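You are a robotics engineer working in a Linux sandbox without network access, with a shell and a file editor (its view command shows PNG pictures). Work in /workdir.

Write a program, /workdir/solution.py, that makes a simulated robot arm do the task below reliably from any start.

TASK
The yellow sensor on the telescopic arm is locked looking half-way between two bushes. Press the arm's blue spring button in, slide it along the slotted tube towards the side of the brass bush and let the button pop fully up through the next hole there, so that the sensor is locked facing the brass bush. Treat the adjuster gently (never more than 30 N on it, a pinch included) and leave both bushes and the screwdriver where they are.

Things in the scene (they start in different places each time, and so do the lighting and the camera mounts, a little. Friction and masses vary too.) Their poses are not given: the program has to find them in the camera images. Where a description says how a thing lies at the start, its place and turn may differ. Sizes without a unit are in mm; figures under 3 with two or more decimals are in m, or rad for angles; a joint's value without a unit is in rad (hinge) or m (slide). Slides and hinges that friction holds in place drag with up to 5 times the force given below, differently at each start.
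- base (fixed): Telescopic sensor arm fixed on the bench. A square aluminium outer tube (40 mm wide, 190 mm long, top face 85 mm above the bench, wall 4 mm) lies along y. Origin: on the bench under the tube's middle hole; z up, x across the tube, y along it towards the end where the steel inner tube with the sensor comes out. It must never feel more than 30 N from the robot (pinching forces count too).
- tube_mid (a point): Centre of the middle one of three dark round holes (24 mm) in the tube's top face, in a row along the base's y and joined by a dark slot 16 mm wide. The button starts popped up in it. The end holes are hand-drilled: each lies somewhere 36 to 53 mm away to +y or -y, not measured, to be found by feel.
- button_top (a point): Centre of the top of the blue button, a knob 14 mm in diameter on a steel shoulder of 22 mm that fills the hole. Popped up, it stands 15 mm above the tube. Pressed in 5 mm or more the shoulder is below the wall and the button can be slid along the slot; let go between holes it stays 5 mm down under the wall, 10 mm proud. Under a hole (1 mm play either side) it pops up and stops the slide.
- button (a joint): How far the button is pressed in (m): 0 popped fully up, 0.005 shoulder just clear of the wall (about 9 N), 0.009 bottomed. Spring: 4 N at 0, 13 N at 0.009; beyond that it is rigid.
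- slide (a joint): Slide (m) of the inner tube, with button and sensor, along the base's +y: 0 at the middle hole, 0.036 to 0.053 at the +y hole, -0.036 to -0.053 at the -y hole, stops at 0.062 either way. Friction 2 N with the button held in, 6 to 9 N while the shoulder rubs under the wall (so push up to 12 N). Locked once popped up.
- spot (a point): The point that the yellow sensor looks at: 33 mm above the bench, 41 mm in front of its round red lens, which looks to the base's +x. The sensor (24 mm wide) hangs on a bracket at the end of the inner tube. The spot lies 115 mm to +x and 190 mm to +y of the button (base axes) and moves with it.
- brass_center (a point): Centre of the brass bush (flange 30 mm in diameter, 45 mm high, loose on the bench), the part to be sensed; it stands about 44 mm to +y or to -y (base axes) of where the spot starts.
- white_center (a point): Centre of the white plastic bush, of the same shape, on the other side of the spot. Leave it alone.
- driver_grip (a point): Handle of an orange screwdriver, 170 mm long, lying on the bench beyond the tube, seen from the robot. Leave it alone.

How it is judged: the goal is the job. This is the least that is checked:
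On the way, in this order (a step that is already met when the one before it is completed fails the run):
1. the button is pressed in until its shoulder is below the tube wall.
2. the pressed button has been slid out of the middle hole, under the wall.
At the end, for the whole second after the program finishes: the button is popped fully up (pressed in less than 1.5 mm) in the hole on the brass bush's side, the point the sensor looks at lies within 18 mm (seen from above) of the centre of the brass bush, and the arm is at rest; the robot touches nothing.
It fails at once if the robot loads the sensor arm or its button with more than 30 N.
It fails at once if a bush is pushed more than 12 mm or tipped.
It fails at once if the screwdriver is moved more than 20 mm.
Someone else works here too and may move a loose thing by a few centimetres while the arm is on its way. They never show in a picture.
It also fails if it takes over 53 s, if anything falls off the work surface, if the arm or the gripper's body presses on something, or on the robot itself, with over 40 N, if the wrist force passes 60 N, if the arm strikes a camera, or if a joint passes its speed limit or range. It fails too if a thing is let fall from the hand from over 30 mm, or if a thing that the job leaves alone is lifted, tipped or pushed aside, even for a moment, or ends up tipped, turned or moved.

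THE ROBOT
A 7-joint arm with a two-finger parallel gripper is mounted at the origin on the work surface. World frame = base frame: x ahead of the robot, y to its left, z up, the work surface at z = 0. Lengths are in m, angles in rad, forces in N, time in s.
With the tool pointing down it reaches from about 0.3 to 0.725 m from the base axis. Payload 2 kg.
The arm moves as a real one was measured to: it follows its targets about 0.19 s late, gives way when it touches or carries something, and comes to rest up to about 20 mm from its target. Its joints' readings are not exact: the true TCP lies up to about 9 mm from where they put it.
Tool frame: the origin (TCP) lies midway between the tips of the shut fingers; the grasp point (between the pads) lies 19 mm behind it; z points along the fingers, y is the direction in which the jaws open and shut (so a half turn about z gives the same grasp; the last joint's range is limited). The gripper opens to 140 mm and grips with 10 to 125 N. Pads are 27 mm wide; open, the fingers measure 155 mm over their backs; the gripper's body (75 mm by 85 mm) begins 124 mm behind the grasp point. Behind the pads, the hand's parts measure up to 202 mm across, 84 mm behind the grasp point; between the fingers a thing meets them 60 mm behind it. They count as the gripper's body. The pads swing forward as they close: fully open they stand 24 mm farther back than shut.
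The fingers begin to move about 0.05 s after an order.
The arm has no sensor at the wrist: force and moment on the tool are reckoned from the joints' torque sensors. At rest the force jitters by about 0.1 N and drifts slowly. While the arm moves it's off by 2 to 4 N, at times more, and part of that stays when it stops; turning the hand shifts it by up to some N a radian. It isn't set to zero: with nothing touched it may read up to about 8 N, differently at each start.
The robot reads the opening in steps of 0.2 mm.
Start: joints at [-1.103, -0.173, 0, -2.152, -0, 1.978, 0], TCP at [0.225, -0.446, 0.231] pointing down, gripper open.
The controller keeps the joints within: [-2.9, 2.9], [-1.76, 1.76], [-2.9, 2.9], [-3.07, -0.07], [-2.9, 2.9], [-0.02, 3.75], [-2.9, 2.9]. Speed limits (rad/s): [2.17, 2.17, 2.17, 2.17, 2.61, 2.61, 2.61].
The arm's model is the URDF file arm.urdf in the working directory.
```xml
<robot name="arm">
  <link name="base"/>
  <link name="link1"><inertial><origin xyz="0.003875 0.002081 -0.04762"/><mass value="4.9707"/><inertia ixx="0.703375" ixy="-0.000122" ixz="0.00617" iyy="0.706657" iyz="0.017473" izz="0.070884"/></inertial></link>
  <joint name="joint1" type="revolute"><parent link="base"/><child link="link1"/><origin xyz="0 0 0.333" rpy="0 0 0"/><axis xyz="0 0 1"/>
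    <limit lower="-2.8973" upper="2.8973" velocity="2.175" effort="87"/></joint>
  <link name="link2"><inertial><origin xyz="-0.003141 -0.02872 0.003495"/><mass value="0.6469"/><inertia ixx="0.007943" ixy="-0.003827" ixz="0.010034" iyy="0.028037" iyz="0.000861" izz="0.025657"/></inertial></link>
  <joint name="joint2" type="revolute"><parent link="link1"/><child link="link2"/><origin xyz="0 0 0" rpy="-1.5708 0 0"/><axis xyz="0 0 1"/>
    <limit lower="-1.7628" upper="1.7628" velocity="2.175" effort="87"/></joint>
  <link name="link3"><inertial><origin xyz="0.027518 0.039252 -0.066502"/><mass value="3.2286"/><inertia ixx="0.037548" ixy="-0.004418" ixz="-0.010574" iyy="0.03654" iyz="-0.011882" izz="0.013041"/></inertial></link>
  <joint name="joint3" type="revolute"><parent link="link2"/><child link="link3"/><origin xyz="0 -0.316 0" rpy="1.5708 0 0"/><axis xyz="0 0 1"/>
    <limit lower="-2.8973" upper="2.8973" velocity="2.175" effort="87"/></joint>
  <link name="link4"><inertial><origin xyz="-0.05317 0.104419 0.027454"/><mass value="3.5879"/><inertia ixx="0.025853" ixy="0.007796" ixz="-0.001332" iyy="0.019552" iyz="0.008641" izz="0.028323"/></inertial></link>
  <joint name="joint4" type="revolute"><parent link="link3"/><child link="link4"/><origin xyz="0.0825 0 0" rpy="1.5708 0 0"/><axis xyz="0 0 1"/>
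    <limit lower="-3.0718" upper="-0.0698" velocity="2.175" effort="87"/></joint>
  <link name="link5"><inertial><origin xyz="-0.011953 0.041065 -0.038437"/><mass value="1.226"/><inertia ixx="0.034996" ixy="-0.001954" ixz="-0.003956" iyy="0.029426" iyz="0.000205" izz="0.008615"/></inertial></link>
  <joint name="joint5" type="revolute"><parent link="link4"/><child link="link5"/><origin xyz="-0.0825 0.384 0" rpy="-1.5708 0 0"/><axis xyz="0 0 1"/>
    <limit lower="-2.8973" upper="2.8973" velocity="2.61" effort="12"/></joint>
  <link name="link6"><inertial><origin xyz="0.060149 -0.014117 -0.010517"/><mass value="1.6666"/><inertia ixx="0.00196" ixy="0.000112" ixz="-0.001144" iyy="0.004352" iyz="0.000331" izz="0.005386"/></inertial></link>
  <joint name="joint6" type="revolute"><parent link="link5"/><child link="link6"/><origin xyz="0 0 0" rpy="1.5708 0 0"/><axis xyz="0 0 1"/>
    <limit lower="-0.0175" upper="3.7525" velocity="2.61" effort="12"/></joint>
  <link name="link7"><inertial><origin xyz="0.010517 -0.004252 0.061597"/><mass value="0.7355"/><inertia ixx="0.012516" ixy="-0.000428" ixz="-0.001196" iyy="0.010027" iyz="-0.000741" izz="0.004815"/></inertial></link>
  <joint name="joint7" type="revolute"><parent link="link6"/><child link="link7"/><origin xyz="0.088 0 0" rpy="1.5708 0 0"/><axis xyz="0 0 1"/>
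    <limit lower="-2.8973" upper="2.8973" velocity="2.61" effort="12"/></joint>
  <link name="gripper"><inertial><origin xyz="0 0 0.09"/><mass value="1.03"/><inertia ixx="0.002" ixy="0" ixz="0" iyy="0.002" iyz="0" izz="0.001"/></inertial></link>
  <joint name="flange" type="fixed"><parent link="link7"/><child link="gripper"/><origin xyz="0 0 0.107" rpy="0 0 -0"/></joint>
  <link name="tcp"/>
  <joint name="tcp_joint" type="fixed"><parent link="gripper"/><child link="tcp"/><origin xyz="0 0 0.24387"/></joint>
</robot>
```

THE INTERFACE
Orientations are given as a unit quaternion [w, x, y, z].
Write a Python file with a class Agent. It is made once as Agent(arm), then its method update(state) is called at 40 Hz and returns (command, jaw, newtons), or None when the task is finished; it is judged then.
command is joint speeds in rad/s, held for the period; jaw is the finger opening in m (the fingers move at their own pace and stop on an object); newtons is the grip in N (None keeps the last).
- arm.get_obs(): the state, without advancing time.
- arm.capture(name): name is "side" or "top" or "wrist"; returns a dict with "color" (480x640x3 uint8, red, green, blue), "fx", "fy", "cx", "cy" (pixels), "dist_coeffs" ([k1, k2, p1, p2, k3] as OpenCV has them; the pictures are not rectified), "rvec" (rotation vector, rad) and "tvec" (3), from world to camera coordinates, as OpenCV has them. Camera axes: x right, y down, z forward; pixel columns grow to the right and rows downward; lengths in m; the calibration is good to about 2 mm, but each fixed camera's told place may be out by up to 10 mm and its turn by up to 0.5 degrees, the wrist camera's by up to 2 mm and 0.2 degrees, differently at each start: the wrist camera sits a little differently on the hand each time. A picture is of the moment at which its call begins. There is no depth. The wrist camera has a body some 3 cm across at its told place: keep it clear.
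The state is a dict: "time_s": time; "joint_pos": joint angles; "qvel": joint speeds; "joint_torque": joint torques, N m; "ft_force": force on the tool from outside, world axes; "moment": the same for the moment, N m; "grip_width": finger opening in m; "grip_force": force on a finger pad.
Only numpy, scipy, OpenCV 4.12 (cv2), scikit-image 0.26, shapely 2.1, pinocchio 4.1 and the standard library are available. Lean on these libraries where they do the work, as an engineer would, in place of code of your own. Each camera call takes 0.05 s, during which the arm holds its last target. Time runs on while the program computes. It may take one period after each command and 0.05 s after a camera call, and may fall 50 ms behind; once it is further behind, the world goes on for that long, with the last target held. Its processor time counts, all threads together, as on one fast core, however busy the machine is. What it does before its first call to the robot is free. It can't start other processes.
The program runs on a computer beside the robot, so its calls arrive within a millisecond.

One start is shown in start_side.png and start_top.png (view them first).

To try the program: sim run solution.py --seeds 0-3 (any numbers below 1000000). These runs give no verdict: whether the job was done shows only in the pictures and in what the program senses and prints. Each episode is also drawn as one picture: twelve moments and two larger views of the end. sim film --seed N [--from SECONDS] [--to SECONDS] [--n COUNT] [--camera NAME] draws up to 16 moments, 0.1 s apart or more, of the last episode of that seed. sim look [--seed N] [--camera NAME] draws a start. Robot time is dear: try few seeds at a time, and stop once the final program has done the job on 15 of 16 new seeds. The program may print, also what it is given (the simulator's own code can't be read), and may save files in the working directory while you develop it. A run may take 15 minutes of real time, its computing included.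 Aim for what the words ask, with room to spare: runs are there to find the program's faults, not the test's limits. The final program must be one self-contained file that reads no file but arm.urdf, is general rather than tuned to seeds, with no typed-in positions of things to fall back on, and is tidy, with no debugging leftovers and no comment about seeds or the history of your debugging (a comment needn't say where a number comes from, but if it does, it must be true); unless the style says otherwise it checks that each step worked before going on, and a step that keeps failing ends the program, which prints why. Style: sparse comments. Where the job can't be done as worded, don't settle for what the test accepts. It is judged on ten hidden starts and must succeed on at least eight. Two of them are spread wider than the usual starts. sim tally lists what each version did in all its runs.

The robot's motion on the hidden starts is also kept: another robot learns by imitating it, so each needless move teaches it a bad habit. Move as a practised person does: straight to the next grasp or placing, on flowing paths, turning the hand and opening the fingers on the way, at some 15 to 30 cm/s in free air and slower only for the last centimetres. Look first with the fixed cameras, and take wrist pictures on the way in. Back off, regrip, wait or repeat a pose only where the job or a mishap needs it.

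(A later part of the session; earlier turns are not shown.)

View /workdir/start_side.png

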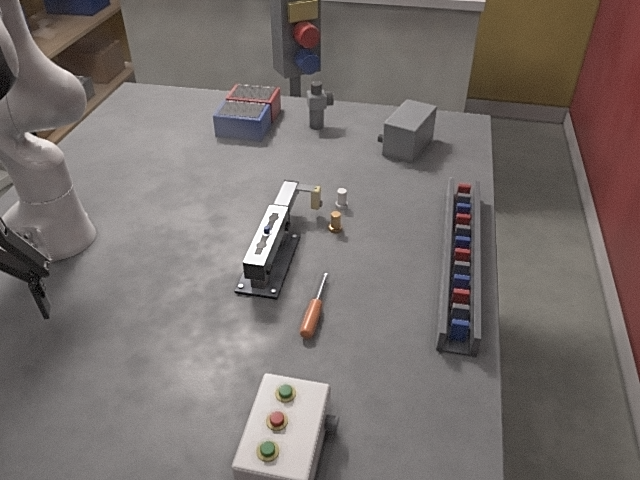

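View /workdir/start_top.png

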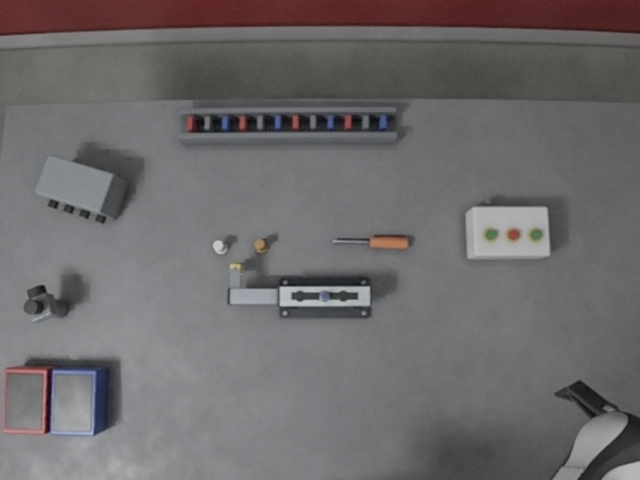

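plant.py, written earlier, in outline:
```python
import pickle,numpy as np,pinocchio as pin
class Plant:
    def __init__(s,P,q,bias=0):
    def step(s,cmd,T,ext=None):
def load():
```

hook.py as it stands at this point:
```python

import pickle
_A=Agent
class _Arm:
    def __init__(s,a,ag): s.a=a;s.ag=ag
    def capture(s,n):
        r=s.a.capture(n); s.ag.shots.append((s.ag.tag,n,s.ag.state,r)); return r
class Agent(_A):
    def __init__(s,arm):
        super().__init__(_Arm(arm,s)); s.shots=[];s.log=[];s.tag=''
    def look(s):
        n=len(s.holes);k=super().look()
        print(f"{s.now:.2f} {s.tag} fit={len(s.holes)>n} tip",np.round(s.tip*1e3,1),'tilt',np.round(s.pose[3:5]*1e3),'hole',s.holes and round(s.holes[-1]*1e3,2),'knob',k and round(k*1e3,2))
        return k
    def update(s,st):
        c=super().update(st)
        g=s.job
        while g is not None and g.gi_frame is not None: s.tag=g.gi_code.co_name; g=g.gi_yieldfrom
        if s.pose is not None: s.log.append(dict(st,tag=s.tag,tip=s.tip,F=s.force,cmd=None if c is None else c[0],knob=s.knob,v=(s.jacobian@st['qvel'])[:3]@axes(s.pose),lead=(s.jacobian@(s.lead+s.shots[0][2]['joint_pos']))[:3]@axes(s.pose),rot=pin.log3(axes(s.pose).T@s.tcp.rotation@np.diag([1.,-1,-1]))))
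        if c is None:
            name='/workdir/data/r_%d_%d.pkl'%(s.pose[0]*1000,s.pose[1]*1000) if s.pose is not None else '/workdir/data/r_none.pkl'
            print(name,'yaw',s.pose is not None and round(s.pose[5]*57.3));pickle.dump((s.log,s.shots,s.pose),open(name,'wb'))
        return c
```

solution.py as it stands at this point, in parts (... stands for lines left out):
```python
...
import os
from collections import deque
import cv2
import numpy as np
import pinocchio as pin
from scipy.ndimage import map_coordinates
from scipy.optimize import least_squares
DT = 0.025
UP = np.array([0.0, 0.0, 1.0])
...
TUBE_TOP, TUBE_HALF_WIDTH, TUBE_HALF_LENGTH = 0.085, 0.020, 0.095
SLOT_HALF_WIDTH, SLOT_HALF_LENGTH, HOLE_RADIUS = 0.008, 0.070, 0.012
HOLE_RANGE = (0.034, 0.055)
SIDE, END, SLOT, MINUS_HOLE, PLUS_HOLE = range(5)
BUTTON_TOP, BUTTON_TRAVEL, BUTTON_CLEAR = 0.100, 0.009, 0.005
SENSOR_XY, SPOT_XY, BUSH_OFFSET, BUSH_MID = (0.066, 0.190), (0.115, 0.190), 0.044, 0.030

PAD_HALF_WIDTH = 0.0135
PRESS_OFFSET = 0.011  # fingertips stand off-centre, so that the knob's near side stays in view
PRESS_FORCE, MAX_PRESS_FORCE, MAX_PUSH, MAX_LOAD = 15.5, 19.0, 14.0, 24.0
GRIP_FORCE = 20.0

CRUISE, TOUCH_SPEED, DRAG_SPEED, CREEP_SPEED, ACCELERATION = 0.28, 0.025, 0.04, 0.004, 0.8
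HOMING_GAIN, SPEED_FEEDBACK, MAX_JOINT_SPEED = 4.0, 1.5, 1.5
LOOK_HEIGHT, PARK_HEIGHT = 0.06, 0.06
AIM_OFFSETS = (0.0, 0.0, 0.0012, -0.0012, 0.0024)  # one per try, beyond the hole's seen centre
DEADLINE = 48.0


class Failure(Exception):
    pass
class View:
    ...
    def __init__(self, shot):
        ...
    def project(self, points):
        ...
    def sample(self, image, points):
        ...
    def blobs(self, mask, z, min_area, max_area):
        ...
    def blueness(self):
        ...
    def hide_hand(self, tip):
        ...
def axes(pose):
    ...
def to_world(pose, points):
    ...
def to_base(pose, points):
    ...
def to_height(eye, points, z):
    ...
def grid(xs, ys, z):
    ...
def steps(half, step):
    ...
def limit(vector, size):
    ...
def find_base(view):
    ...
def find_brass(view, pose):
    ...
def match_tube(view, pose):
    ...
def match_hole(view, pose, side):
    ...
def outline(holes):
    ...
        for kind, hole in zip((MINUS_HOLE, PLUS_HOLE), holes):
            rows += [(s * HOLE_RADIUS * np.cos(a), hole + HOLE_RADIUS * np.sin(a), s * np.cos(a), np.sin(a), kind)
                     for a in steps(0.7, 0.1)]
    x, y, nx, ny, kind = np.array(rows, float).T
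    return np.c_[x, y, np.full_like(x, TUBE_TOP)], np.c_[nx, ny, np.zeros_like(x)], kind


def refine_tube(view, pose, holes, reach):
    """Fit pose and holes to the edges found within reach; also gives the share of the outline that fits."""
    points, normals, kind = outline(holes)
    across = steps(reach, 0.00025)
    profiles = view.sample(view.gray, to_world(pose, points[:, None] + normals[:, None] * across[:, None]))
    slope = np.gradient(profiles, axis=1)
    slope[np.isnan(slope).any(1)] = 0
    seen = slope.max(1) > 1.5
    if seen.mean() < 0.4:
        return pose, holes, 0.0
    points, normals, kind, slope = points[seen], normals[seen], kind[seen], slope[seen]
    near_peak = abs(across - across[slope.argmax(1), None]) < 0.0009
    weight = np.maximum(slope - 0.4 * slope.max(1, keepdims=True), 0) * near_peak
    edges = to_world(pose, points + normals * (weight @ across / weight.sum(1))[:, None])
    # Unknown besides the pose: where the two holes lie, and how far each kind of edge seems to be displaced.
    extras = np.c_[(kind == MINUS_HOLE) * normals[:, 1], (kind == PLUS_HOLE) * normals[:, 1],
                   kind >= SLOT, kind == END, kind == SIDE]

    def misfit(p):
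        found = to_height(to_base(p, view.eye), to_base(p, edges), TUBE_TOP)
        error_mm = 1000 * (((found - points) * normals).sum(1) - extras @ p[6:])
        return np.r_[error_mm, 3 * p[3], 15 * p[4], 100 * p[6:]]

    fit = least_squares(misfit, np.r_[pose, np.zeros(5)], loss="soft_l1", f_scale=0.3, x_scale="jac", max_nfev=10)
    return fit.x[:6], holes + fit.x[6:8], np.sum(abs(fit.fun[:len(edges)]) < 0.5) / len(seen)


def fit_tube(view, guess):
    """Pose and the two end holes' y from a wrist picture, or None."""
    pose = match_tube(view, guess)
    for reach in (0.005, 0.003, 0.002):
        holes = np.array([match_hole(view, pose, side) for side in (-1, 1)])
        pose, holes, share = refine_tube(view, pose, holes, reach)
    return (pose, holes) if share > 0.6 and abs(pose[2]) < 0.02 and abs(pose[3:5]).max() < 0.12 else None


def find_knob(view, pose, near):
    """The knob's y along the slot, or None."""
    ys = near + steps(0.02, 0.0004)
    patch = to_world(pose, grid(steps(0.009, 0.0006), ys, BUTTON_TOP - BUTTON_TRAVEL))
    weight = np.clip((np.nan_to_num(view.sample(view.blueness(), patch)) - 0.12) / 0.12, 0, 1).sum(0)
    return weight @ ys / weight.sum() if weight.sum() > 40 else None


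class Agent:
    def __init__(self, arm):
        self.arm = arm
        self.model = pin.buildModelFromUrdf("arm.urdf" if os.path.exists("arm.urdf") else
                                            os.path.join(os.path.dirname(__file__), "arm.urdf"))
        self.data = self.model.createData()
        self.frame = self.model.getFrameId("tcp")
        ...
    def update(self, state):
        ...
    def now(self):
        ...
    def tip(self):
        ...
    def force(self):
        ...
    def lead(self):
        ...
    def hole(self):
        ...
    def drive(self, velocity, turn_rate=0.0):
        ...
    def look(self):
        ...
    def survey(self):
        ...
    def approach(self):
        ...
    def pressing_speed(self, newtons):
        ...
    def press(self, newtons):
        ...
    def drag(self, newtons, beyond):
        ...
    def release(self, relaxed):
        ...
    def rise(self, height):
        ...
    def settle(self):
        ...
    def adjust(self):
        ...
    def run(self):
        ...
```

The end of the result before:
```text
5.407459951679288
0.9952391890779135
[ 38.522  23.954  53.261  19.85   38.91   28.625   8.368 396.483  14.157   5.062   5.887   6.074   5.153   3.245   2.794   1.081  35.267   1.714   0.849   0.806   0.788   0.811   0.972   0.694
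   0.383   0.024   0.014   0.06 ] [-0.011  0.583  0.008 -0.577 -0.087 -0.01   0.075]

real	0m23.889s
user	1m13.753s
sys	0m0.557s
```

```bash
cd /workdir; cat > p2.py <<'E'
from plant import *
from multiprocessing import Pool
from scipy.optimize import least_squares
np.set_printoptions(precision=3,suppress=True,linewidth=200)
S=load()
def one(ks):
    idx=np.r_[9:16,18:35]
    def f(y):
        x=np.zeros(35);x[idx]=y;return np.concatenate([res((x,S[k])) for k in ks]+[y*3])
    r=least_squares(f,np.zeros(len(idx)),max_nfev=15);x=np.zeros(35);x[idx]=r.x
    P=P0*np.exp(x[:28]);return np.std(r.fun),P[9:16],P[18:],x[28:]*.5,np.r_[P,x[28:]*.5]
R=Pool(3).map(one,[(0,2),(1,3),(0,1,2,3)])
for r in R: print(*r[:4])
np.save('P2.npy',R[2][4])
E
export OMP_NUM_THREADS=1 OPENBLAS_NUM_THREADS=1; time python3 p2.py
```

```text
0.9921023401277926 [5.115 6.769 5.804 6.141 2.536 2.438 1.156] [0.967 0.99  0.958 0.89  0.976 0.368 0.432 0.042 0.015 0.057] [ 0.07   0.695  0.177 -0.633 -0.107 -0.269  0.048]
1.0949065421068072 [5.172 6.945 5.67  6.009 3.026 2.18  1.094] [0.751 0.932 0.663 0.894 0.889 0.684 0.418 0.039 0.011 0.064] [ 0.053  0.644  0.034 -0.587 -0.098 -0.008  0.036]
1.103370752972452 [5.161 6.914 5.745 6.064 2.83  2.272 1.12 ] [0.843 0.953 0.768 0.888 0.931 0.656 0.423 0.038 0.007 0.066] [ 0.071  0.663  0.091 -0.604 -0.111 -0.022  0.042]

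real	0m57.232s
user	1m46.665s
sys	0m0.161s
```

```bash
cd /workdir; cat > ed.py <<'E'
s=open('solution.py').read()
def rep(a,b):
    global s
    assert s.count(a)>=1,a
    s=s.replace(a,b)
def between(a,b,new):
    global s
    i=s.index(a);j=s.index(b,i) if b else len(s);s=s[:i]+new+s[j:]
between('CRUISE, TOUCH','LOOK_HEIGHT,','''# The arm's servo, fitted to its logged motion: joint and flange springs and dampers, joint friction, dead time.
JOINT_STIFFNESS, FLANGE_STIFFNESS = [40, 30, 50, 25, 35, 25, 10], np.repeat([400, 15], 3)
JOINT_DAMPING, FLANGE_DAMPING = [5.2, 6.9, 5.7, 6.1, 2.8, 2.3, 1.1], np.repeat([37, 2], 3)
JOINT_FRICTION = np.array([0.85, 0.95, 0.75, 0.9, 0.9, 0.65, 0.4])
DEAD_TIME = 0.075

CRUISE, SINK_SPEED, TOUCH_SPEED, DRAG_SPEED, CREEP_SPEED = 0.28, 0.15, 0.022, 0.04, 0.005
ACCELERATION, HOMING_GAIN, MAX_JOINT_SPEED = 0.7, 4.0, 1.6
''')
rep('def refine_tube(view, pose, holes, reach)','def refine_tube(view, pose, holes, reach, tilt)')
rep('3 * p[3], 15 * p[4]','[6, 30] * (p[3:5] - tilt)')
rep('refine_tube(view, pose, holes, reach)\n','refine_tube(view, pose, holes, reach, guess[3:5])\n')
between('class Agent:',None,'''class Servo:
    """Steers the soft arm along a planned motion by feeding its damping, inertia and friction forward."""

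    def __init__(self):
        beside = os.path.join(os.path.dirname(os.path.abspath(__file__)), "arm.urdf")
        self.model = pin.buildModelFromUrdf("arm.urdf" if os.path.exists("arm.urdf") else beside)
        self.data = self.model.createData()
        self.plan = None
        self.twist, self.speed, self.trim = np.zeros(6), np.zeros(7), np.zeros(7)
        self.history = deque(maxlen=8)

    def placement(self, q):
        pin.framesForwardKinematics(self.model, self.data, q)
        return self.data.oMf[self.model.getFrameId("tcp")].copy()

    def jacobian(self, q, frame="tcp"):
        return pin.computeFrameJacobian(self.model, self.data, q, self.model.getFrameId(frame), pin.LOCAL_WORLD_ALIGNED)

    def sense(self, state):
        self.q = state["joint_pos"]
        if self.plan is None:
            self.plan, self.target, self.time = self.q.copy(), self.q.copy(), state["time_s"] - DT
        self.dt, self.time = min(state["time_s"] - self.time, 0.1), state["time_s"]
        self.plan = self.plan + self.speed * self.dt
        self.history.append((self.time, self.plan))
        self.tcp, self.planned = self.placement(self.q), self.placement(self.plan)
        self.velocity = (self.jacobian(self.q) @ state["qvel"])[:3]

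    def anchor(self):
        """Restart the plan, at rest, from where the arm is."""
        self.plan, self.planned = self.q.copy(), self.tcp
        self.twist, self.speed = np.zeros(6), np.zeros(7)
        self.history.clear()
        self.history.append((self.time, self.plan))

    def command(self, twist, push):
        """Joint speeds for a twist of the tool while it exerts the force push (None in free air)."""
        change = 0.35 * (twist - self.twist)
        self.twist += np.r_[limit(change[:3], ACCELERATION * DT), limit(change[3:], 4.0 * DT)]
        tool, flange = self.jacobian(self.plan), self.jacobian(self.plan, "gripper")
        speed = np.linalg.pinv(tool) @ self.twist
        acceleration, self.speed = (speed - self.speed) / DT, speed
        due = min(self.history, key=lambda h: abs(self.time - DEAD_TIME - DT - h[0]))[1]
        error = due - self.q if push is None else np.zeros(7)
        self.trim = np.clip(self.trim + 1.5 * error * self.dt, -0.04, 0.04)
        stiffness = np.diag(JOINT_STIFFNESS) + flange.T * FLANGE_STIFFNESS @ flange
        damping = np.diag(JOINT_DAMPING) + flange.T * FLANGE_DAMPING @ flange
        inertia = pin.crba(self.model, self.data, self.plan)
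        torque = damping @ speed + inertia @ acceleration + 0.85 * JOINT_FRICTION * np.tanh((speed + 3 * error) / 0.015)
        if push is not None:
            torque += tool[:3].T @ push
        goal = self.plan + self.trim + np.linalg.solve(stiffness, torque)
        command = 0.5 * (goal - self.target) / DT
        command /= max(1.0, abs(command).max() / MAX_JOINT_SPEED)
        self.target += command * DT
        return command


class Agent:
    def __init__(self, arm):
        self.arm = arm
        self.servo = Servo()
        self.readings = deque(maxlen=10)
        self.force_zero = np.zeros(3)
        self.push = np.zeros(3)
        self.pose = None
        self.side = 0
        self.holes = []
        self.knob = 0.0
        self.job = self.run()

    def update(self, state):
        self.state, self.now = state, state["time_s"]
        self.servo.sense(state)
        self.readings.append(state["ft_force"])
        command = next(self.job, None)
        return None if command is None else (command, 0.0, GRIP_FORCE)

    @property
    def tip(self):
        return to_base(self.pose, self.servo.tcp.translation)

    @property
    def planned_tip(self):
        return to_base(self.pose, self.servo.planned.translation)

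    @property
    def force(self):
        """Contact force on the fingers, base axes."""
        return (np.mean(list(self.readings)[-2:], axis=0) - self.force_zero) @ axes(self.pose)

    @property
    def hole(self):
        return np.median(self.holes)

    def drive(self, velocity, turn_rate=0.0, touching=False):
        """Move the tip at a velocity in base axes, turning the hand towards square with the tube."""
        base = axes(self.pose)
        spin = turn_rate * pin.log3(base @ np.diag([1.0, -1.0, -1.0]) @ self.servo.planned.rotation.T)
        return self.servo.command(np.r_[base @ velocity, spin], base @ self.push if touching else None)

    def look(self):
        """Update base pose and hole from a wrist picture; gives the knob's y if that shows too."""
        view = View(self.arm.capture("wrist"))
        view.hide_hand(self.servo.tcp.act(np.array([-PAD_HALF_WIDTH, 0.0, 0.0])))
        fit = fit_tube(view, self.pose)
        if fit is None:
            return None
        self.pose = fit[0]
        self.holes.append(fit[1][int(self.side > 0)])
        return find_knob(view, self.pose, self.knob)

    def survey(self):
        for _ in range(4):
            view = View(self.arm.capture("top"))
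            pose = find_base(view)
            brass = None if pose is None else find_brass(view, pose)
            if brass is not None:
                self.pose, self.side = pose, np.sign(brass)
                return
            yield np.zeros(7)
        raise Failure("cannot see the " + ("sensor arm" if pose is None else "brass bush"))

    def approach(self):
        """One arc from wherever the hand is down to just over the knob, corrected by wrist pictures."""
        began = next_look = self.now
        while True:
            goal = np.array([PRESS_OFFSET, self.knob])
            gap, height = goal - self.planned_tip[:2], self.planned_tip[2] - BUTTON_TOP
            distance = np.linalg.norm(gap)
            if self.holes and height < 0.002:
                self.force_zero = np.mean(self.readings, axis=0)
                return
            if self.now > began + 8:
                raise Failure("cannot reach the button" if self.holes else "the wrist camera cannot find the tube")
            if self.now >= next_look and distance < 0.05 and height > 0.02:
                self.look()
                next_look = self.now + 0.35
            miss = max(distance, np.linalg.norm(goal - self.tip[:2]) - 0.003)
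            floor = 0.12 * np.tanh(miss / 0.07) + (0.0 if self.holes else LOOK_HEIGHT)
            speed = CRUISE * np.tanh(HOMING_GAIN * distance / CRUISE)
            sink = np.clip(TOUCH_SPEED + 3.0 * (height - floor - 0.005), 0.0, SINK_SPEED)
            turn_rate = min(HOMING_GAIN, 1.3 * (speed + 0.001) / (distance + 1e-4)) * min(1.0, (self.now - began) / 0.4)
            yield self.drive(np.append(limit(HOMING_GAIN * gap, speed), -sink), turn_rate)

    def bear_down(self, newtons, gain):
        self.push[2] -= np.clip(gain * (newtons - self.force[2]), -25, 25) * self.servo.dt

    def press(self, newtons):
        began = self.now
        self.push[:] = 0
        while self.force[2] < newtons - 2:
            too_deep = self.tip[2] < BUTTON_TOP - BUTTON_TRAVEL - 0.0045
            if too_deep or self.now > began + 3 or np.linalg.norm(self.force) > MAX_LOAD:
                return False
            self.bear_down(newtons, 3.0)
            sink = TOUCH_SPEED * (self.planned_tip[2] > BUTTON_TOP - BUTTON_TRAVEL + 0.001)
            yield self.drive(-sink * UP, touching=True)
        return self.tip[2] < BUTTON_TOP - BUTTON_CLEAR

    def drag(self, newtons, beyond):
        """Carry the pressed knob to the hole; gives up if it jams or slips from under the fingers."""
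        began, start, under = self.now, self.tip[1], self.knob - self.tip[1]
        direction = np.sign(self.hole + beyond - self.knob)
        checkpoints, moving = [0.026, 0.012, 0.004], False
        while True:
            self.knob = self.tip[1] + under
            left = direction * (self.hole + beyond - self.knob)
            speed = direction * self.servo.velocity @ axes(self.pose)[:, 1]
            if left < DEAD_TIME * speed + 0.0001:
                return True
            jammed = abs(self.force[1]) > MAX_PUSH or np.linalg.norm(self.force) > MAX_LOAD
            if jammed or abs(under) > 0.007 or self.now > began + 6:
                return False
            if checkpoints and left < checkpoints[0]:
                checkpoints = [c for c in checkpoints if c < left]
                if (knob := self.look()) is not None:
                    under = knob - self.tip[1]
            wanted = np.clip(3.0 * (left - DEAD_TIME * speed), CREEP_SPEED, DRAG_SPEED)
            moving = moving or direction * (self.tip[1] - start) > 0.002
            self.push[1] += direction * (150 if moving else 400) * (wanted - speed) * self.servo.dt
            self.bear_down(newtons, 1.5)
            yield self.drive(np.array([0.0, direction * wanted, 0.0]), touching=True)

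    def release(self):
        """Take off the sideways push and rise; a button that pops follows the fingers all the way up."""
        began, bottom, felt = self.now, self.tip[2], []
        self.servo.anchor()
        self.push[:2] = 0
        while self.tip[2] < bottom + BUTTON_TRAVEL - 0.001 and self.now < began + 3:
            if self.tip[2] > bottom + 0.005:
                felt.append(self.force[2])
            self.push[2] = min(0.0, self.push[2] + 25 * self.servo.dt)
            yield self.drive(TOUCH_SPEED * (self.now > began + 0.15) * UP, touching=True)
        return bool(felt) and np.mean(felt) > 2.5

    def rise(self, height):
        began = self.now
        while (left := BUTTON_TOP + height - self.planned_tip[2]) > 0.002 and self.now < began + 2:
            yield self.drive(min(SINK_SPEED, 0.01 + HOMING_GAIN * left) * UP)

    def settle(self):
        for _ in range(8):
            yield self.drive(np.zeros(3))
        for _ in range(40):
            if abs(self.state["qvel"]).max() < 0.01:
                return
            yield np.zeros(7)

    def adjust(self):
        newtons = PRESS_FORCE
        for offset in AIM_OFFSETS:
            yield from self.approach()
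            pressed = yield from self.press(newtons)
            arrived = pressed and (yield from self.drag(newtons, self.side * offset))
            popped = yield from self.release()
            if popped or not arrived:
                yield from self.rise(PARK_HEIGHT if arrived else 0.03)
                yield from self.settle()
                if (knob := self.look()) is not None:
                    self.knob = knob
                if popped and abs(self.knob - self.hole) < 0.003:
                    return
            trouble = ("the button did not go in" if not pressed else
                       "the button jammed or slipped" if not arrived else "the button did not pop up in the hole")
            print(f"{self.now:.1f} s: {trouble}")
            if self.now > DEADLINE - 10:
                break
            if not arrived:
                newtons = min(newtons + 2.0, MAX_PRESS_FORCE)
        raise Failure(trouble)

    def run(self):
        try:
            yield from self.survey()
            yield from self.adjust()
            print(f"Done: the button is locked {1000 * self.hole:+.1f} mm from the middle hole, on the brass bush's side.")
        except Failure as failure:
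            print(f"Stopped: {failure}.")
            if self.pose is not None:
                yield from self.rise(PARK_HEIGHT)
                yield from self.settle()
''')
open('solution.py','w').write(s)
E
python3 ed.py
cat > off.py <<'E'
import sys,io,contextlib,numpy as np,pinocchio as pin
import solution as S
from plant import *
np.set_printoptions(precision=1,suppress=True,linewidth=200,formatter={'float':lambda x:f'{x:6.1f}'})
PP=np.load('P2.npy')
def episode(seed,show=0,f0=None,kb=0,mu=1.):
    rng=np.random.default_rng(seed);P=PP[:28].copy();P[18:25]*=rng.uniform(.75,1.3,7);P[27]*=rng.uniform(.85,1.15)
    pose=np.array([rng.uniform(.43,.62),rng.uniform(-.13,.13),0,-.04,-.01,rng.uniform(-.7,.7)]);side=rng.choice([-1,1]);hole=side*rng.uniform(.036,.053)
    f0=f0 or rng.uniform(2,10);R=S.axes(pose)
    p=Plant(P,np.array([-1.103,-.1693,0,-2.1573,0,1.978,0]),PP[28:]*rng.uniform(.5,1.5,7))
    W=dict(slide=0.,d=0.,F=np.zeros(3),anch=None,t=0.,peak=0)
    def tip(): pin.framesForwardKinematics(m,dd,p.q);return S.to_base(pose,dd.oMf[ft].translation)
    def ext(_):
        x=tip();J=pin.computeFrameJacobian(m,dd,p.q,ft,pin.LOCAL_WORLD_ALIGNED)[:3];v=(J@p.v)@R
        pen=.1-x[2] if abs(x[1]-W['slide'])<.013 and abs(x[0])<.02 else -1
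        near=min((0,hole),key=lambda h:abs(h-W['slide']));inh=abs(near-W['slide'])<=.001001
        lo=0 if inh or W['d']<.0049 else .005
        W['d']=min(max(pen,lo),.009);N=0
        if pen>lo:N=max(0,min(15000*(pen-lo),4+1000*pen)+15000*max(pen-.009,0)-40*v[2]*(pen>.009))
        F=np.array([0,0,N])
        if N>0:
            if W['anch'] is None:W['anch']=x[:2]-[0,W['slide']]
            e=x[:2]-[0,W['slide']]-W['anch'];t=8000*e
            if np.linalg.norm(t)>mu*N: t*=mu*N/np.linalg.norm(t);W['anch']+=e-t/8000
            fr=f0+(.6*max(0,9-N) if lo else 0)
            if abs(t[1])>fr:
                s=W['slide']+(t[1]-np.sign(t[1])*fr)/8000
                if W['d']<.005:s=np.clip(s,near-.001,near+.001)
                t[1]-=8000*(s-W['slide']);W['slide']=s
            F[:2]=-t-20*v[:2]*min(1,N/4)
        else:W['anch']=None
        W['F']=F;W['peak']=max(W['peak'],np.linalg.norm(F));return J.T@(R@F)
    class A(S.Agent):
        def survey(s):
            s.pose=pose*[1,1,0,0,0,1]+np.r_[rng.uniform(-.015,.015,2),0,0,0,rng.uniform(-.03,.03)];s.side=side;wait();return;yield
        def look(s):
            r=rng.normal(0,.004,2);s.pose=pose+np.r_[0,0,dz,r,0];s.pose[:3]+=S.to_world(pose,[0,0,.085+dz])-S.to_world(s.pose,[0,0,.085])
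            s.holes.append(hole);k=W['slide']+kb+rng.normal(0,.0001);wait();return k
    dz=rng.uniform(-.002,.002)
    def wait(): p.step(np.zeros(7),.05,ext);W['t']+=.05
    a=A(None);n=0;ph={};tag='';dev=[]
    while W['t']<55:
        st=dict(time_s=W['t'],joint_pos=p.q.copy(),qvel=p.v+rng.normal(0,.0007,7),ft_force=R@W['F']+rng.normal(0,.6,3)+[2,1,-2]+np.tanh(p.v[1]*30)*np.array([0,0,.6]))
        c=a.update(st)
        if c is None:break
        g=a.job
        while g is not None and g.gi_frame is not None: tag=g.gi_code.co_name; g=g.gi_yieldfrom
        ph.setdefault(tag,(W['t'],tip(),W['slide']))
        if 'press' in ph and 'touch' not in ph and W['F'][2]>0: ph['touch']=tip()
        if 'pop' not in ph and 'release' in ph and W['d']<.005: ph['pop']=W['slide']
        if show and n%show==0:print(f"{W['t']:.2f} {tag:8s}",tip()*1e3,'v',a.servo.velocity@R*1e3,'plan',(a.planned_tip-a.tip)*1e3,'F',W['F'],'push',a.push[1:],'sl',np.array([W['slide']-hole,W['d']])*1e3,round(abs(c[0]).max(),2))
        p.step(c[0],.025,ext);W['t']+=.025;n+=1
    g=lambda k,i:ph[k][i] if k in ph else np.nan
    return f"{seed} f0={f0:4.1f} ok={W['d']<.001 and abs(W['slide']-hole)<.0015} T={W['t']:.1f} touch {ph.get('touch',np.zeros(3))[:2]*1e3} times {np.array([g(k,0) for k in('press','drag','release','rise')])} stop {(g('release',2)-hole)*side*1e3:.2f} pop {(ph.get('pop',np.nan)-hole)*side*1e3:.2f} peak {W['peak']:.1f}"
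def quiet(a):
    b=io.StringIO()
    with contextlib.redirect_stdout(b): r=episode(*a)
    return r+' '+'|'.join(l for l in b.getvalue().splitlines() if not l.startswith('Done'))
if __name__=='__main__':
    if sys.argv[1]=='one': print(episode(int(sys.argv[2]),int(sys.argv[3]),*map(eval,sys.argv[4:])))
    else:
        from multiprocessing import Pool
        print('\n'.join(Pool(4).map(quiet,[(i,0,*map(eval,sys.argv[2:])) for i in range(int(sys.argv[1]))])))
E
export OMP_NUM_THREADS=1 OPENBLAS_NUM_THREADS=1; python3 off.py one 0 4; python3 off.py 20
```

```text
0.05 approach [-515.4 -379.8  216.5] v [  -0.1    0.2   -0.1] plan [   0.0    0.0    0.0] F [0 0 0] push [   0.0    0.0] sl [ -50.6    0.0] 0.74
0.15 approach [-515.3 -379.5  216.2] v [   3.5    5.4   -4.4] plan [   4.2    2.8    0.4] F [0 0 0] push [   0.0    0.0] sl [ -50.6    0.0] 0.38
0.25 approach [-512.6 -376.8  215.4] v [  52.6   50.7  -10.1] plan [  10.6    6.8    1.3] F [0 0 0] push [   0.0    0.0] sl [ -50.6    0.0] 0.42
0.35 approach [-504.3 -369.7  214.7] v [ 109.9   89.0   -2.9] plan [  17.0   10.6    2.1] F [0 0 0] push [   0.0    0.0] sl [ -50.6    0.0] 0.48
0.45 approach [-490.6 -359.0  214.8] v [ 162.1  123.0    4.6] plan [  23.2   14.7    2.2] F [0 0 0] push [   0.0    0.0] sl [ -50.6    0.0] 0.49
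0.55 approach [-471.8 -345.1  215.6] v [ 206.9  151.2    8.1] plan [  26.3   17.1    1.8] F [0 0 0] push [   0.0    0.0] sl [ -50.6    0.0] 0.41
0.65 approach [-450.0 -329.6  216.4] v [ 223.2  158.2    8.2] plan [  26.8   18.1    1.3] F [0 0 0] push [   0.0    0.0] sl [ -50.6    0.0] 0.36
0.75 approach [-427.4 -313.6  217.2] v [ 226.7  160.7    5.7] plan [  26.6   18.8    0.9] F [0 0 0] push [   0.0    0.0] sl [ -50.6    0.0] 0.37
0.85 approach [-404.6 -297.5  217.6] v [ 227.8  162.2    3.8] plan [  26.2   19.3    0.8] F [0 0 0] push [   0.0    0.0] sl [ -50.6    0.0] 0.38
0.95 approach [-381.7 -281.2  217.9] v [ 228.4  164.0    2.0] plan [  25.8   19.6    1.0] F [0 0 0] push [   0.0    0.0] sl [ -50.6    0.0] 0.39
1.05 approach [-358.8 -264.7  218.0] v [ 228.6  164.9    2.6] plan [  25.3   19.8    1.2] F [0 0 0] push [   0.0    0.0] sl [ -50.6    0.0] 0.39
1.15 approach [-336.0 -248.1  218.3] v [ 227.4  168.7    2.6] plan [  25.0   19.7    1.3] F [0 0 0] push [   0.0    0.0] sl [ -50.6    0.0] 0.38
1.25 approach [-313.2 -231.2  218.6] v [ 226.5  170.1    4.0] plan [  24.7   19.5    1.4] F [0 0 0] push [   0.0    0.0] sl [ -50.6    0.0] 0.36
1.35 approach [-290.6 -214.2  219.2] v [ 227.5  168.5    9.6] plan [  24.6   19.1    1.3] F [0 0 0] push [   0.0    0.0] sl [ -50.6    0.0] 0.37
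1.45 approach [-267.9 -197.2  219.8] v [ 225.5  171.5    6.4] plan [  24.4   18.7    1.1] F [0 0 0] push [   0.0    0.0] sl [ -50.6    0.0] 0.34
1.55 approach [-245.3 -180.1  220.7] v [ 225.1  170.5    8.7] plan [  24.5   18.2    0.7] F [0 0 0] push [   0.0    0.0] sl [ -50.6    0.0] 0.32
1.65 approach [-222.7 -163.1  221.5] v [ 225.8  172.5    7.3] plan [  24.5   17.8    0.3] F [0 0 0] push [   0.0    0.0] sl [ -50.6    0.0] 0.32
1.75 approach [-200.2 -145.8  222.2] v [ 223.7  173.6    6.4] plan [  24.6   17.1    0.0] F [0 0 0] push [   0.0    0.0] sl [ -50.6    0.0] 0.33
1.85 approach [-177.9 -128.5  222.8] v [ 222.3  173.1    6.4] plan [  24.9   16.3   -0.1] F [0 0 0] push [   0.0    0.0] sl [ -50.6    0.0] 0.41
1.95 approach [-155.8 -111.3  223.4] v [ 219.3  170.0    5.5] plan [  25.4   15.5   -0.3] F [0 0 0] push [   0.0    0.0] sl [ -50.6    0.0] 0.44
2.05 approach [-133.5  -94.1  223.9] v [ 224.9  175.5    5.5] plan [  25.5   14.5   -0.4] F [0 0 0] push [   0.0    0.0] sl [ -50.6    0.0] 0.47
2.15 approach [-110.8  -76.3  224.5] v [ 228.1  179.6    5.2] plan [  24.7   12.6   -0.4] F [0 0 0] push [   0.0    0.0] sl [ -50.6    0.0] 0.49
2.25 approach [ -88.3  -58.9  225.1] v [ 219.9  166.6    5.4] plan [  23.3   10.4   -0.5] F [0 0 0] push [   0.0    0.0] sl [ -50.6    0.0] 0.46
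2.35 approach [ -67.0  -43.3  225.5] v [ 205.1  148.7    3.5] plan [  21.4    8.5   -0.6] F [0 0 0] push [   0.0    0.0] sl [ -50.6    0.0] 0.4
2.50 approach [ -38.4  -23.1  226.0] v [ 172.5  120.4    2.0] plan [  17.4    6.0   -1.6] F [0 0 0] push [   0.0    0.0] sl [ -50.6    0.0] 1.07
2.60 approach [ -24.1  -12.7  225.6] v [ 115.8   83.3  -17.1] plan [  17.4    5.4   -6.4] F [0 0 0] push [   0.0    0.0] sl [ -50.6    0.0] 0.43
2.70 approach [ -11.3   -5.4  221.2] v [ 138.9   75.1  -68.3] plan [  15.1    4.4  -11.9] F [0 0 0] push [   0.0    0.0] sl [ -50.6    0.0] 0.56
2.85 approach [   6.3    4.8  205.7] v [ 111.0   67.0 -114.9] plan [   7.8   -0.2  -15.8] F [0 0 0] push [   0.0    0.0] sl [ -50.6    0.0] 0.43
2.95 approach [  11.4    8.3  192.6] v [  24.2   23.5 -122.1] plan [   0.6   -6.0  -18.2] F [0 0 0] push [   0.0    0.0] sl [ -50.6    0.0] 0.44
3.05 approach [  13.7    7.7  179.6] v [  19.4  -23.2 -142.7] plan [  -1.8   -6.0  -20.2] F [0 0 0] push [   0.0    0.0] sl [ -50.6    0.0] 0.38
3.15 approach [  14.7    5.8  164.1] v [   2.7  -13.4 -164.6] plan [  -3.1   -4.7  -19.4] F [0 0 0] push [   0.0    0.0] sl [ -50.6    0.0] 0.28
3.30 approach [  14.2    5.0  139.9] v [  -9.4    6.1 -139.6] plan [  -3.0   -4.4  -14.0] F [0 0 0] push [   0.0    0.0] sl [ -50.6    0.0] 0.23
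3.40 approach [  13.9    4.8  128.4] v [   3.8  -11.4 -100.3] plan [  -2.8   -4.4  -10.6] F [0 0 0] push [   0.0    0.0] sl [ -50.6    0.0] 0.13
3.50 approach [  13.8    3.8  119.2] v [  -5.4   -8.4  -84.4] plan [  -2.7   -3.6   -7.0] F [0 0 0] push [   0.0    0.0] sl [ -50.6    0.0] 0.09
3.60 approach [  13.0    3.4  111.6] v [ -10.0   -2.6  -68.0] plan [  -1.9   -3.2   -3.6] F [0 0 0] push [   0.0    0.0] sl [ -50.6    0.0] 0.06
3.70 approach [  12.2    3.0  105.8] v [  -6.5   -2.7  -49.1] plan [  -1.1   -3.0   -1.1] F [0 0 0] push [   0.0    0.0] sl [ -50.6    0.0] 0.05
3.80 approach [  11.6    2.6  101.8] v [  -3.6   -5.1  -33.3] plan [  -0.6   -2.6    0.5] F [0 0 0] push [   0.0    0.0] sl [ -50.6    0.0] 0.02
3.90 press    [  11.7    2.2   99.4] v [   4.2   -2.3   -7.4] plan [  -0.6   -2.1    0.9] F [  -1.2    1.1    4.5] push [   0.0   -0.6] sl [ -50.6    0.5] 0.18
4.00 press    [  11.8    2.2   99.4] v [  -0.4    0.1   -0.4] plan [  -0.8   -2.2   -1.0] F [  -2.4    0.7    4.6] push [   0.0   -3.1] sl [ -50.6    0.6] 0.1
4.10 press    [  11.6    2.2   99.0] v [  -1.0   -0.5   -7.8] plan [  -0.6   -2.2   -2.8] F [  -0.8    0.7    5.0] push [   0.0   -5.6] sl [ -50.6    1.0] 0.11
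4.20 press    [  11.6    2.3   97.5] v [  -0.1    0.5  -20.3] plan [  -0.5   -2.2   -3.5] F [  -0.4    0.5    6.4] push [   0.0   -8.1] sl [ -50.6    2.4] 0.11
4.30 press    [  11.6    2.3   95.0] v [   0.0   -1.0  -26.9] plan [  -0.5   -2.2   -3.2] F [  -0.3    0.4    8.8] push [   0.0  -10.6] sl [ -50.6    4.8] 0.11
4.40 press    [  11.6    2.3   92.3] v [  -0.3   -0.5  -26.6] plan [  -0.6   -2.2   -2.5] F [  -0.4    0.4   11.6] push [   0.0  -12.3] sl [ -50.6    7.6] 0.09
4.50 drag     [  11.9    2.1   90.6] v [   5.4   -2.2    4.0] plan [  -0.8   -1.7   -1.3] F [  -2.5    1.5   19.8] push [   0.9  -12.8] sl [ -50.6    9.0] 0.23
4.60 drag     [  11.9    2.4   90.7] v [  -1.6    7.7    1.6] plan [  -0.8    1.0   -1.6] F [  -2.7   -0.8   17.8] push [   2.3  -12.7] sl [ -50.6    9.0] 0.1
4.70 drag     [  11.5    3.4   90.9] v [  -0.2   18.4    0.8] plan [  -0.5    3.8   -1.8] F [   0.0   -2.6   14.4] push [   3.4  -12.8] sl [ -49.9    9.0] 0.07
4.80 drag     [  11.6    6.2   90.8] v [   0.6   35.5   -1.1] plan [  -0.6    5.0   -1.7] F [  -0.7   -3.0   15.8] push [   3.7  -13.1] sl [ -47.2    9.0] 0.07
4.90 drag     [  11.6   10.6   90.8] v [  -1.0   47.9   -0.3] plan [  -0.6    4.6   -1.7] F [  -0.9   -3.2   16.3] push [   3.6  -13.3] sl [ -42.9    9.0] 0.07
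5.00 drag     [  11.6   15.4   90.8] v [  -0.1   47.2   -0.3] plan [  -0.6    3.8   -1.7] F [  -0.8   -3.2   16.3] push [   3.5  -13.4] sl [ -38.0    9.0] 0.07
5.10 drag     [  11.6   19.9   90.8] v [  -0.8   43.3   -0.9] plan [  -0.6    3.3   -1.7] F [  -0.7   -3.1   16.4] push [   3.4  -13.5] sl [ -33.5    9.0] 0.07
5.20 drag     [  11.6   24.0   90.8] v [   0.6   39.7    0.0] plan [  -0.6    3.2   -1.7] F [  -0.7   -3.1   16.5] push [   3.4  -13.6] sl [ -29.4    9.0] 0.07
5.35 drag     [  11.6   29.7   90.8] v [  -0.2   38.4   -0.3] plan [  -0.7    3.5   -1.6] F [  -0.7   -3.0   16.7] push [   3.5  -13.7] sl [ -23.7    9.0] 0.15
5.45 drag     [  11.6   33.1   90.8] v [   1.1   31.2    0.7] plan [  -0.7    4.0   -1.7] F [  -0.7   -2.9   16.7] push [   3.6  -13.7] sl [ -20.2    9.0] 0.08
5.55 drag     [  11.7   36.8   90.7] v [  -0.1   40.3   -0.6] plan [  -0.7    4.4   -1.6] F [  -1.0   -3.1   17.0] push [   3.6  -13.7] sl [ -16.6    9.0] 0.08
5.65 drag     [  11.7   41.0   90.7] v [  -0.4   43.5   -0.2] plan [  -0.7    3.9   -1.7] F [  -1.1   -3.1   17.1] push [   3.5  -13.6] sl [ -12.4    9.0] 0.04
5.80 drag     [  11.7   46.9   90.7] v [   0.9   30.6    0.6] plan [  -0.7    2.2   -1.7] F [  -1.2   -2.9   17.1] push [   3.0  -13.6] sl [  -6.5    9.0] 0.03
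5.90 drag     [  11.7   49.2   90.7] v [  -0.5   18.7   -0.6] plan [  -0.7    1.4   -1.7] F [  -1.3   -2.6   17.2] push [   2.8  -13.5] sl [  -4.1    9.0] 0.02
6.05 drag     [  11.7   51.2   90.7] v [  -0.6    9.6   -0.5] plan [  -0.8    0.8   -1.7] F [  -1.5   -2.5   17.2] push [   2.7  -13.4] sl [  -2.0    9.0] 0.02
6.15 drag     [  11.7   51.9   90.7] v [   0.1    5.7   -0.0] plan [  -0.8    0.7   -1.7] F [  -1.5   -2.4   17.1] push [   2.7  -13.4] sl [  -1.3    9.0] 0.0
6.25 drag     [  11.7   52.4   90.7] v [  -0.0    4.4    0.2] plan [  -0.8    0.7   -1.7] F [  -1.5   -2.4   17.0] push [   2.7  -13.3] sl [  -0.8    9.0] 0.01
6.35 release  [  11.7   52.8   90.8] v [   0.9    4.9    0.8] plan [   0.0    0.0    0.0] F [  -1.5   -2.4   17.0] push [   0.0  -12.7] sl [  -0.4    9.0] 0.3
6.45 release  [  11.7   53.3   90.8] v [   0.7    0.1    1.2] plan [  -0.0   -0.4   -0.0] F [  -1.6   -2.3   16.7] push [   0.0  -10.2] sl [   0.1    9.0] 0.07
6.55 release  [  11.8   53.1   90.9] v [   0.1   -1.5    1.1] plan [  -0.1   -0.2    0.3] F [  -1.9   -0.8   14.2] push [   0.0   -7.7] sl [   0.1    9.0] 0.2
6.65 release  [  11.9   52.9   91.5] v [   0.2   -2.1   12.2] plan [  -0.2   -0.1    1.7] F [  -2.8    0.5   12.6] push [   0.0   -5.2] sl [   0.1    8.6] 0.09
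6.75 release  [  11.8   52.9   93.6] v [  -0.5   -0.5   26.9] plan [  -0.1   -0.1    1.7] F [  -2.6    0.7   10.6] push [   0.0   -2.7] sl [   0.1    6.6] 0.11
6.85 release  [  11.8   52.9   96.4] v [  -0.7   -0.6   27.4] plan [  -0.1   -0.0    1.0] F [  -2.5    0.9    7.7] push [   0.0   -0.2] sl [   0.1    3.7] 0.11
6.95 rise     [  11.8   52.9   98.9] v [  -0.5    0.1   23.1] plan [  -0.1   -0.1    0.7] F [  -2.4    1.0    5.2] push [   0.0    0.0] sl [   0.1    1.2] 0.57
7.05 rise     [  12.2   52.8  100.7] v [   9.0   -1.8   12.8] plan [  -0.4    0.0    5.5] F [0 0 0] push [   0.0    0.0] sl [   0.1    0.0] 0.35
7.15 rise     [  14.0   52.4  104.4] v [  19.7   -3.1   64.4] plan [  -2.3    0.5   14.5] F [0 0 0] push [   0.0    0.0] sl [   0.1    0.0] 0.34
7.25 rise     [  15.3   52.2  113.9] v [   6.4   -1.5  117.1] plan [  -3.5    0.7   19.2] F [0 0 0] push [   0.0    0.0] sl [   0.1    0.0] 0.25
7.35 rise     [  15.5   52.1  126.7] v [   0.1   -0.4  129.8] plan [  -3.8    0.9   17.7] F [0 0 0] push [   0.0    0.0] sl [   0.1    0.0] 0.19
7.45 rise     [  15.4   52.1  138.4] v [  -4.0    1.3  102.8] plan [  -3.5    0.8   13.2] F [0 0 0] push [   0.0    0.0] sl [   0.1    0.0] 0.12
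7.55 rise     [  15.0   52.3  147.1] v [  -3.3    3.8   73.4] plan [  -3.1    0.5    8.8] F [0 0 0] push [   0.0    0.0] sl [   0.1    0.0] 0.08
7.65 settle   [  14.6   52.7  153.1] v [  -3.6    4.0   50.0] plan [  -2.7    0.1    4.9] F [0 0 0] push [   0.0    0.0] sl [   0.1    0.0] 0.11
7.75 settle   [  14.1   53.1  156.8] v [  -6.3    1.9   24.2] plan [  -2.2   -0.3    1.5] F [0 0 0] push [   0.0    0.0] sl [   0.1    0.0] 0.05
7.85 settle   [  13.5   53.2  158.4] v [  -5.3    0.0   10.5] plan [  -1.5   -0.4    0.1] F [0 0 0] push [   0.0    0.0] sl [   0.1    0.0] 0.0
7.95 settle   [  13.1   53.2  159.1] v [  -3.2    0.2    4.1] plan [  -1.2   -0.4   -0.5] F [0 0 0] push [   0.0    0.0] sl [   0.1    0.0] 0.0
Done: the button is locked +50.6 mm from the middle hole, on the brass bush's side.
0 f0= 2.3 ok=True T=8.1 touch [  11.7    2.2] times [   3.9    4.5    6.4    7.0] stop -0.36 pop 0.09 peak 20.3
0 f0= 2.3 ok=True T=8.1 touch [  11.7    2.2] times [   3.9    4.5    6.4    7.0] stop -0.36 pop 0.09 peak 20.3 
1 f0= 8.3 ok=True T=7.5 touch [  11.6    1.4] times [   3.3    3.9    5.8    6.5] stop -0.38 pop -0.05 peak 18.7 
2 f0= 7.4 ok=True T=7.7 touch [  11.0    1.1] times [   3.6    4.2    6.1    6.7] stop -0.29 pop 0.02 peak 19.9 
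3 f0= 6.7 ok=True T=7.6 touch [  10.3    1.3] times [   3.3    4.2    6.0    6.7] stop -0.37 pop -0.01 peak 17.8 
4 f0= 8.3 ok=True T=8.2 touch [  10.9    0.9] times [   3.8    4.6    6.5    7.1] stop -0.36 pop -0.03 peak 19.5 
5 f0= 9.8 ok=True T=8.1 touch [  10.7    1.5] times [   3.7    4.3    6.4    7.0] stop -0.32 pop -0.02 peak 19.6 
6 f0= 9.8 ok=True T=7.3 touch [  10.4    1.6] times [   3.3    3.9    5.7    6.2] stop -0.19 pop 0.09 peak 19.1 
7 f0= 5.6 ok=True T=7.6 touch [  10.4    1.9] times [   3.7    4.2    5.9    6.5] stop -0.37 pop -0.00 peak 19.1 
8 f0= 3.6 ok=True T=7.3 touch [  10.5    2.1] times [   3.3    3.9    5.5    6.1] stop -0.33 pop -0.01 peak 19.1 
9 f0= 8.6 ok=True T=7.6 touch [  10.7    1.4] times [   3.4    4.1    5.9    6.6] stop -0.29 pop 0.08 peak 19.4 
10 f0= 8.0 ok=True T=8.2 touch [  11.3    3.0] times [   3.9    4.5    6.6    7.2] stop -0.46 pop -0.09 peak 19.2 
11 f0= 4.2 ok=True T=7.8 touch [  10.3    1.2] times [   3.7    4.3    6.1    6.7] stop -0.40 pop -0.06 peak 17.6 
12 f0= 4.1 ok=True T=7.8 touch [   9.5    0.4] times [   3.8    4.5    6.1    6.7] stop -0.31 pop 0.00 peak 17.5 
13 f0= 5.5 ok=True T=7.9 touch [   9.8    0.8] times [   4.0    4.6    6.2    6.8] stop -0.40 pop -0.11 peak 17.4 
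14 f0= 7.9 ok=True T=8.3 touch [  11.0    1.8] times [   3.8    4.6    6.7    7.4] stop -0.32 pop 0.05 peak 18.9 
15 f0= 9.5 ok=True T=8.3 touch [  11.2    2.4] times [   3.8    4.5    6.6    7.2] stop -0.32 pop 0.03 peak 20.1 
16 f0= 7.5 ok=True T=7.6 touch [  10.0    1.3] times [   3.7    4.3    6.0    6.6] stop -0.31 pop -0.06 peak 19.9 
17 f0=10.0 ok=True T=7.2 touch [  10.6    2.0] times [   3.2    3.8    5.7    6.2] stop -0.13 pop 0.28 peak 20.1 
18 f0= 9.1 ok=True T=7.9 touch [  10.9    2.2] times [   3.3    3.9    6.2    6.8] stop -0.35 pop -0.00 peak 18.9 
19 f0= 6.9 ok=True T=8.2 touch [  11.8    1.7] times [   3.8    4.4    6.4    7.0] stop -0.18 pop 0.16 peak 20.1
```

```bash
cd /workdir; export OMP_NUM_THREADS=1 OPENBLAS_NUM_THREADS=1; cp solution.py base.py
st(){ python3 off.py 24 | python3 -c "
import sys,re,numpy as np
L=sys.stdin.read().splitlines();a=np.array([[float(x) for x in re.search(r'touch \[(.*?)\]',l).group(1).split()]+[float(re.search(r'T=(\S+)',l).group(1)),float(re.search(r'pop (\S+)',l).group(1))] for l in L]);print(a.mean(0).round(2),a.std(0).round(2),sum('ok=True' in l for l in L))"; }
for v in "1.5 3 1" "1.5 3 1.6" "2.5 3 1.6" "2.5 6 1.6" "1.5 8 1.6" "2.5 10 1.6" "2.5 6 2"; do set -- $v; sed "s/self.trim + 1.5 \*/self.trim + $1 */; s/speed + 3 \* error/speed + $2 * error/; s/DEAD_TIME - DT - h/DEAD_TIME - $3*DT - h/" base.py > solution.py; echo -n "$v: "; st; done; cp base.py solution.py
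```

```text
1.5 3 1: [10.73  1.58  7.79  0.03] [0.59 0.56 0.33 0.1 ] 24
1.5 3 1.6: [10.52  0.84  7.87  0.07] [0.48 0.63 0.36 0.1 ] 24
2.5 3 1.6: [10.41  0.48  7.82  0.04] [0.41 0.55 0.36 0.13] 24
2.5 6 1.6: [10.35  0.4   7.89  0.06] [0.37 0.6  0.38 0.12] 24
1.5 8 1.6: [10.48  0.71  7.96  0.08] [0.43 0.6  0.38 0.11] 24
2.5 10 1.6: [10.2   0.38  7.92  0.02] [0.4  0.67 0.38 0.15] 24
2.5 6 2: [10.35  0.4   7.89  0.06] [0.37 0.6  0.38 0.12] 24
```

```bash
cd /workdir; sed "s/self.trim + 1.5 \*/self.trim + 2.5 */; s/speed + 3 \* error/speed + 4 * error/; s/DEAD_TIME - DT - h/DEAD_TIME - 2 * DT - h/" base.py > solution.py
python3 - <<'E'
s=open('hook.py').read()
s=s.replace("(s.jacobian@st['qvel'])[:3]@","s.servo.velocity@").replace("(s.jacobian@(s.lead+s.shots[0][2]['joint_pos']))[:3]@axes(s.pose)","s.planned_tip-s.tip").replace("s.tcp.","s.servo.tcp.")
s=s.replace("    def update(s,st):","""    def release(s):
        k=s.knob;y=s.tip[1];r=yield from super().release()
        f=[l['F'][2] for l in s.log if l['tag']=='release'][-4:]
        print(f"{s.now:.2f} release popped={r} est err {(k-s.hole)*1e3:.2f} tip moved {(s.tip[1]-y)*1e3:.2f} felt",np.round(f,1),'drag Fy',round(np.median([l['F'][1] for l in s.log if l['tag']=='drag']),1),'maxF',round(max(np.linalg.norm(l['F']) for l in s.log if l['tag'] in('press','drag','release')),1));return r
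    def update(s,st):""")
open('hook.py','w').write(s)
E
cat solution.py hook.py > dev.py; rm data/r_5*_93.pkl.bak 2>/dev/null; mkdir -p old; cp data/r_* old/; sim run dev.py --seeds 0,2,3,4
```

```text
seed 0: ran (9.25 s)
  peaks (forces smoothed over 0.04 s; joint_speed as a share of its limit): {'wrist_N': 17.09, 'joint_speed': 0.23}
  printed:
    1.85 approach fit=True tip [-48.8 -44.2 223.2] tilt [-60.  -5.] hole 52.49 knob -0.3
    2.20 approach fit=True tip [  1.1  -8.2 213.4] tilt [-61.  -8.] hole 52.53 knob -0.48
    2.58 approach fit=True tip [ 13.4   2.  165.3] tilt [-53.  -9.] hole 52.57 knob -0.64
    4.72 drag fit=True tip [ 9.8 25.  93. ] tilt [-36. -10.] hole 52.64 knob 27.06
    5.10 drag fit=True tip [ 9.6 39.4 94. ] tilt [-42.  -9.] hole 52.73 knob 41.36
    5.35 drag fit=True tip [ 9.5 46.7 94.4] tilt [-41.  -7.] hole 52.46 knob 48.82
    6.83 release popped=True est err -0.33 tip moved -1.11 felt [7.3 6.9 6.4 5.3] drag Fy -2.7 maxF 19.1
    7.90 settle fit=True tip [  9.7  53.5 158.3] tilt [-36.  -5.] hole 52.65 knob 51.86
    Done: the button is locked +52.6 mm from the middle hole, on the brass bush's side.
    /workdir/data/r_468_-38.pkl yaw 25
seed 2: ran (8.85 s)
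  peaks (forces smoothed over 0.04 s; joint_speed as a share of its limit): {'wrist_N': 18.2, 'joint_speed': 0.18}
  printed:
    1.73 approach fit=True tip [ 10.3 -73.4 220.6] tilt [-54.  -9.] hole 51.83 knob 0.45
    2.08 approach fit=True tip [  6.9 -11.8 214.3] tilt [-45. -12.] hole 51.87 knob -0.49
    2.45 approach fit=True tip [ 10.1   4.7 167.2] tilt [-32. -15.] hole 52.03 knob -0.5
    4.50 drag fit=True tip [12.5 23.7 93.5] tilt [-19. -17.] hole 51.96 knob 25.55
    4.88 drag fit=True tip [12.3 38.1 94.1] tilt [-21. -18.] hole 51.96 knob 40.0
    5.15 drag fit=True tip [12.3 46.5 94.5] tilt [-20. -18.] hole 51.98 knob 48.53
    6.40 release popped=True est err -0.47 tip moved -0.28 felt [7.9 7.5 6.6 5.7] drag Fy -3.5 maxF 20.9
    7.50 settle fit=True tip [ 10.7  51.3 159.5] tilt [-22. -20.] hole 51.96 knob 51.33
    Done: the button is locked +52.0 mm from the middle hole, on the brass bush's side.
    /workdir/data/r_453_-67.pkl yaw -32
seed 3: ran (8.87 s)
  peaks (forces smoothed over 0.04 s; joint_speed as a share of its limit): {'wrist_N': 17.55, 'joint_speed': 0.23}
  printed:
    1.98 approach fit=True tip [-56.3 -37.2 222. ] tilt [-47.  -1.] hole 37.18 knob 0.16
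    2.33 approach fit=True tip [ -5.6 -12.5 211.5] tilt [-65.  -2.] hole 37.12 knob -0.33
    2.70 approach fit=True tip [ 11.2  -1.2 162.6] tilt [-53.  -1.] hole 37.22 knob -0.53
    4.55 drag fit=True tip [10.7  9.8 92.2] tilt [-37.  -2.] hole 37.29 knob 11.4
    4.90 drag fit=True tip [10.6 24.  92.6] tilt [-37.  -3.] hole 37.36 knob 25.75
    5.17 drag fit=True tip [10.4 31.5 93.3] tilt [-42.  -1.] hole 37.14 knob 33.21
    6.47 release popped=True est err -0.36 tip moved -1.17 felt [8.  7.6 7.5 7.1] drag Fy -5.5 maxF 18.4
    7.53 settle fit=True tip [ 10.6  38.1 160. ] tilt [-42.   2.] hole 37.31 knob 36.29
    Done: the button is locked +37.2 mm from the middle hole, on the brass bush's side.
    /workdir/data/r_601_-95.pkl yaw 16
seed 4: ran (8.72 s)
  peaks (forces smoothed over 0.04 s; joint_speed as a share of its limit): {'wrist_N': 18.37, 'joint_speed': 0.18}
  printed:
    2.15 approach fit=True tip [-47.6 -47.6 225.1] tilt [-50.  -5.] hole 37.02 knob -0.02
    2.50 approach fit=True tip [ -3.9  -6.1 215.4] tilt [-47.  -8.] hole 37.14 knob -0.2
    2.85 approach fit=True tip [ 12.2   1.1 171.5] tilt [-42. -13.] hole 37.12 knob -0.45
    4.58 drag fit=True tip [11.5  9.6 94.7] tilt [-28. -16.] hole 37.22 knob 11.97
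    4.90 drag fit=True tip [11.5 23.1 94.9] tilt [-28. -18.] hole 37.26 knob 25.35
    5.17 drag fit=True tip [11.5 31.  95.1] tilt [-30. -19.] hole 37.14 knob 33.42
    6.30 release popped=True est err -0.42 tip moved -0.90 felt [0.  4.5 7.6 5.5] drag Fy -2.4 maxF 21.7
    7.38 settle fit=True tip [ 11.7  37.9 159.1] tilt [-26. -23.] hole 37.28 knob 36.11
    Done: the button is locked +37.1 mm from the middle hole, on the brass bush's side.
    /workdir/data/r_544_16.pkl yaw 12
seed 0 drawn, picture: /workdir/pics/film_16_0.png
seed 2 drawn, picture: /workdir/pics/film_16_2.png
seed 3 drawn, picture: /workdir/pics/film_16_3.png
seed 4 drawn, picture: /workdir/pics/film_16_4.png
4 run
```

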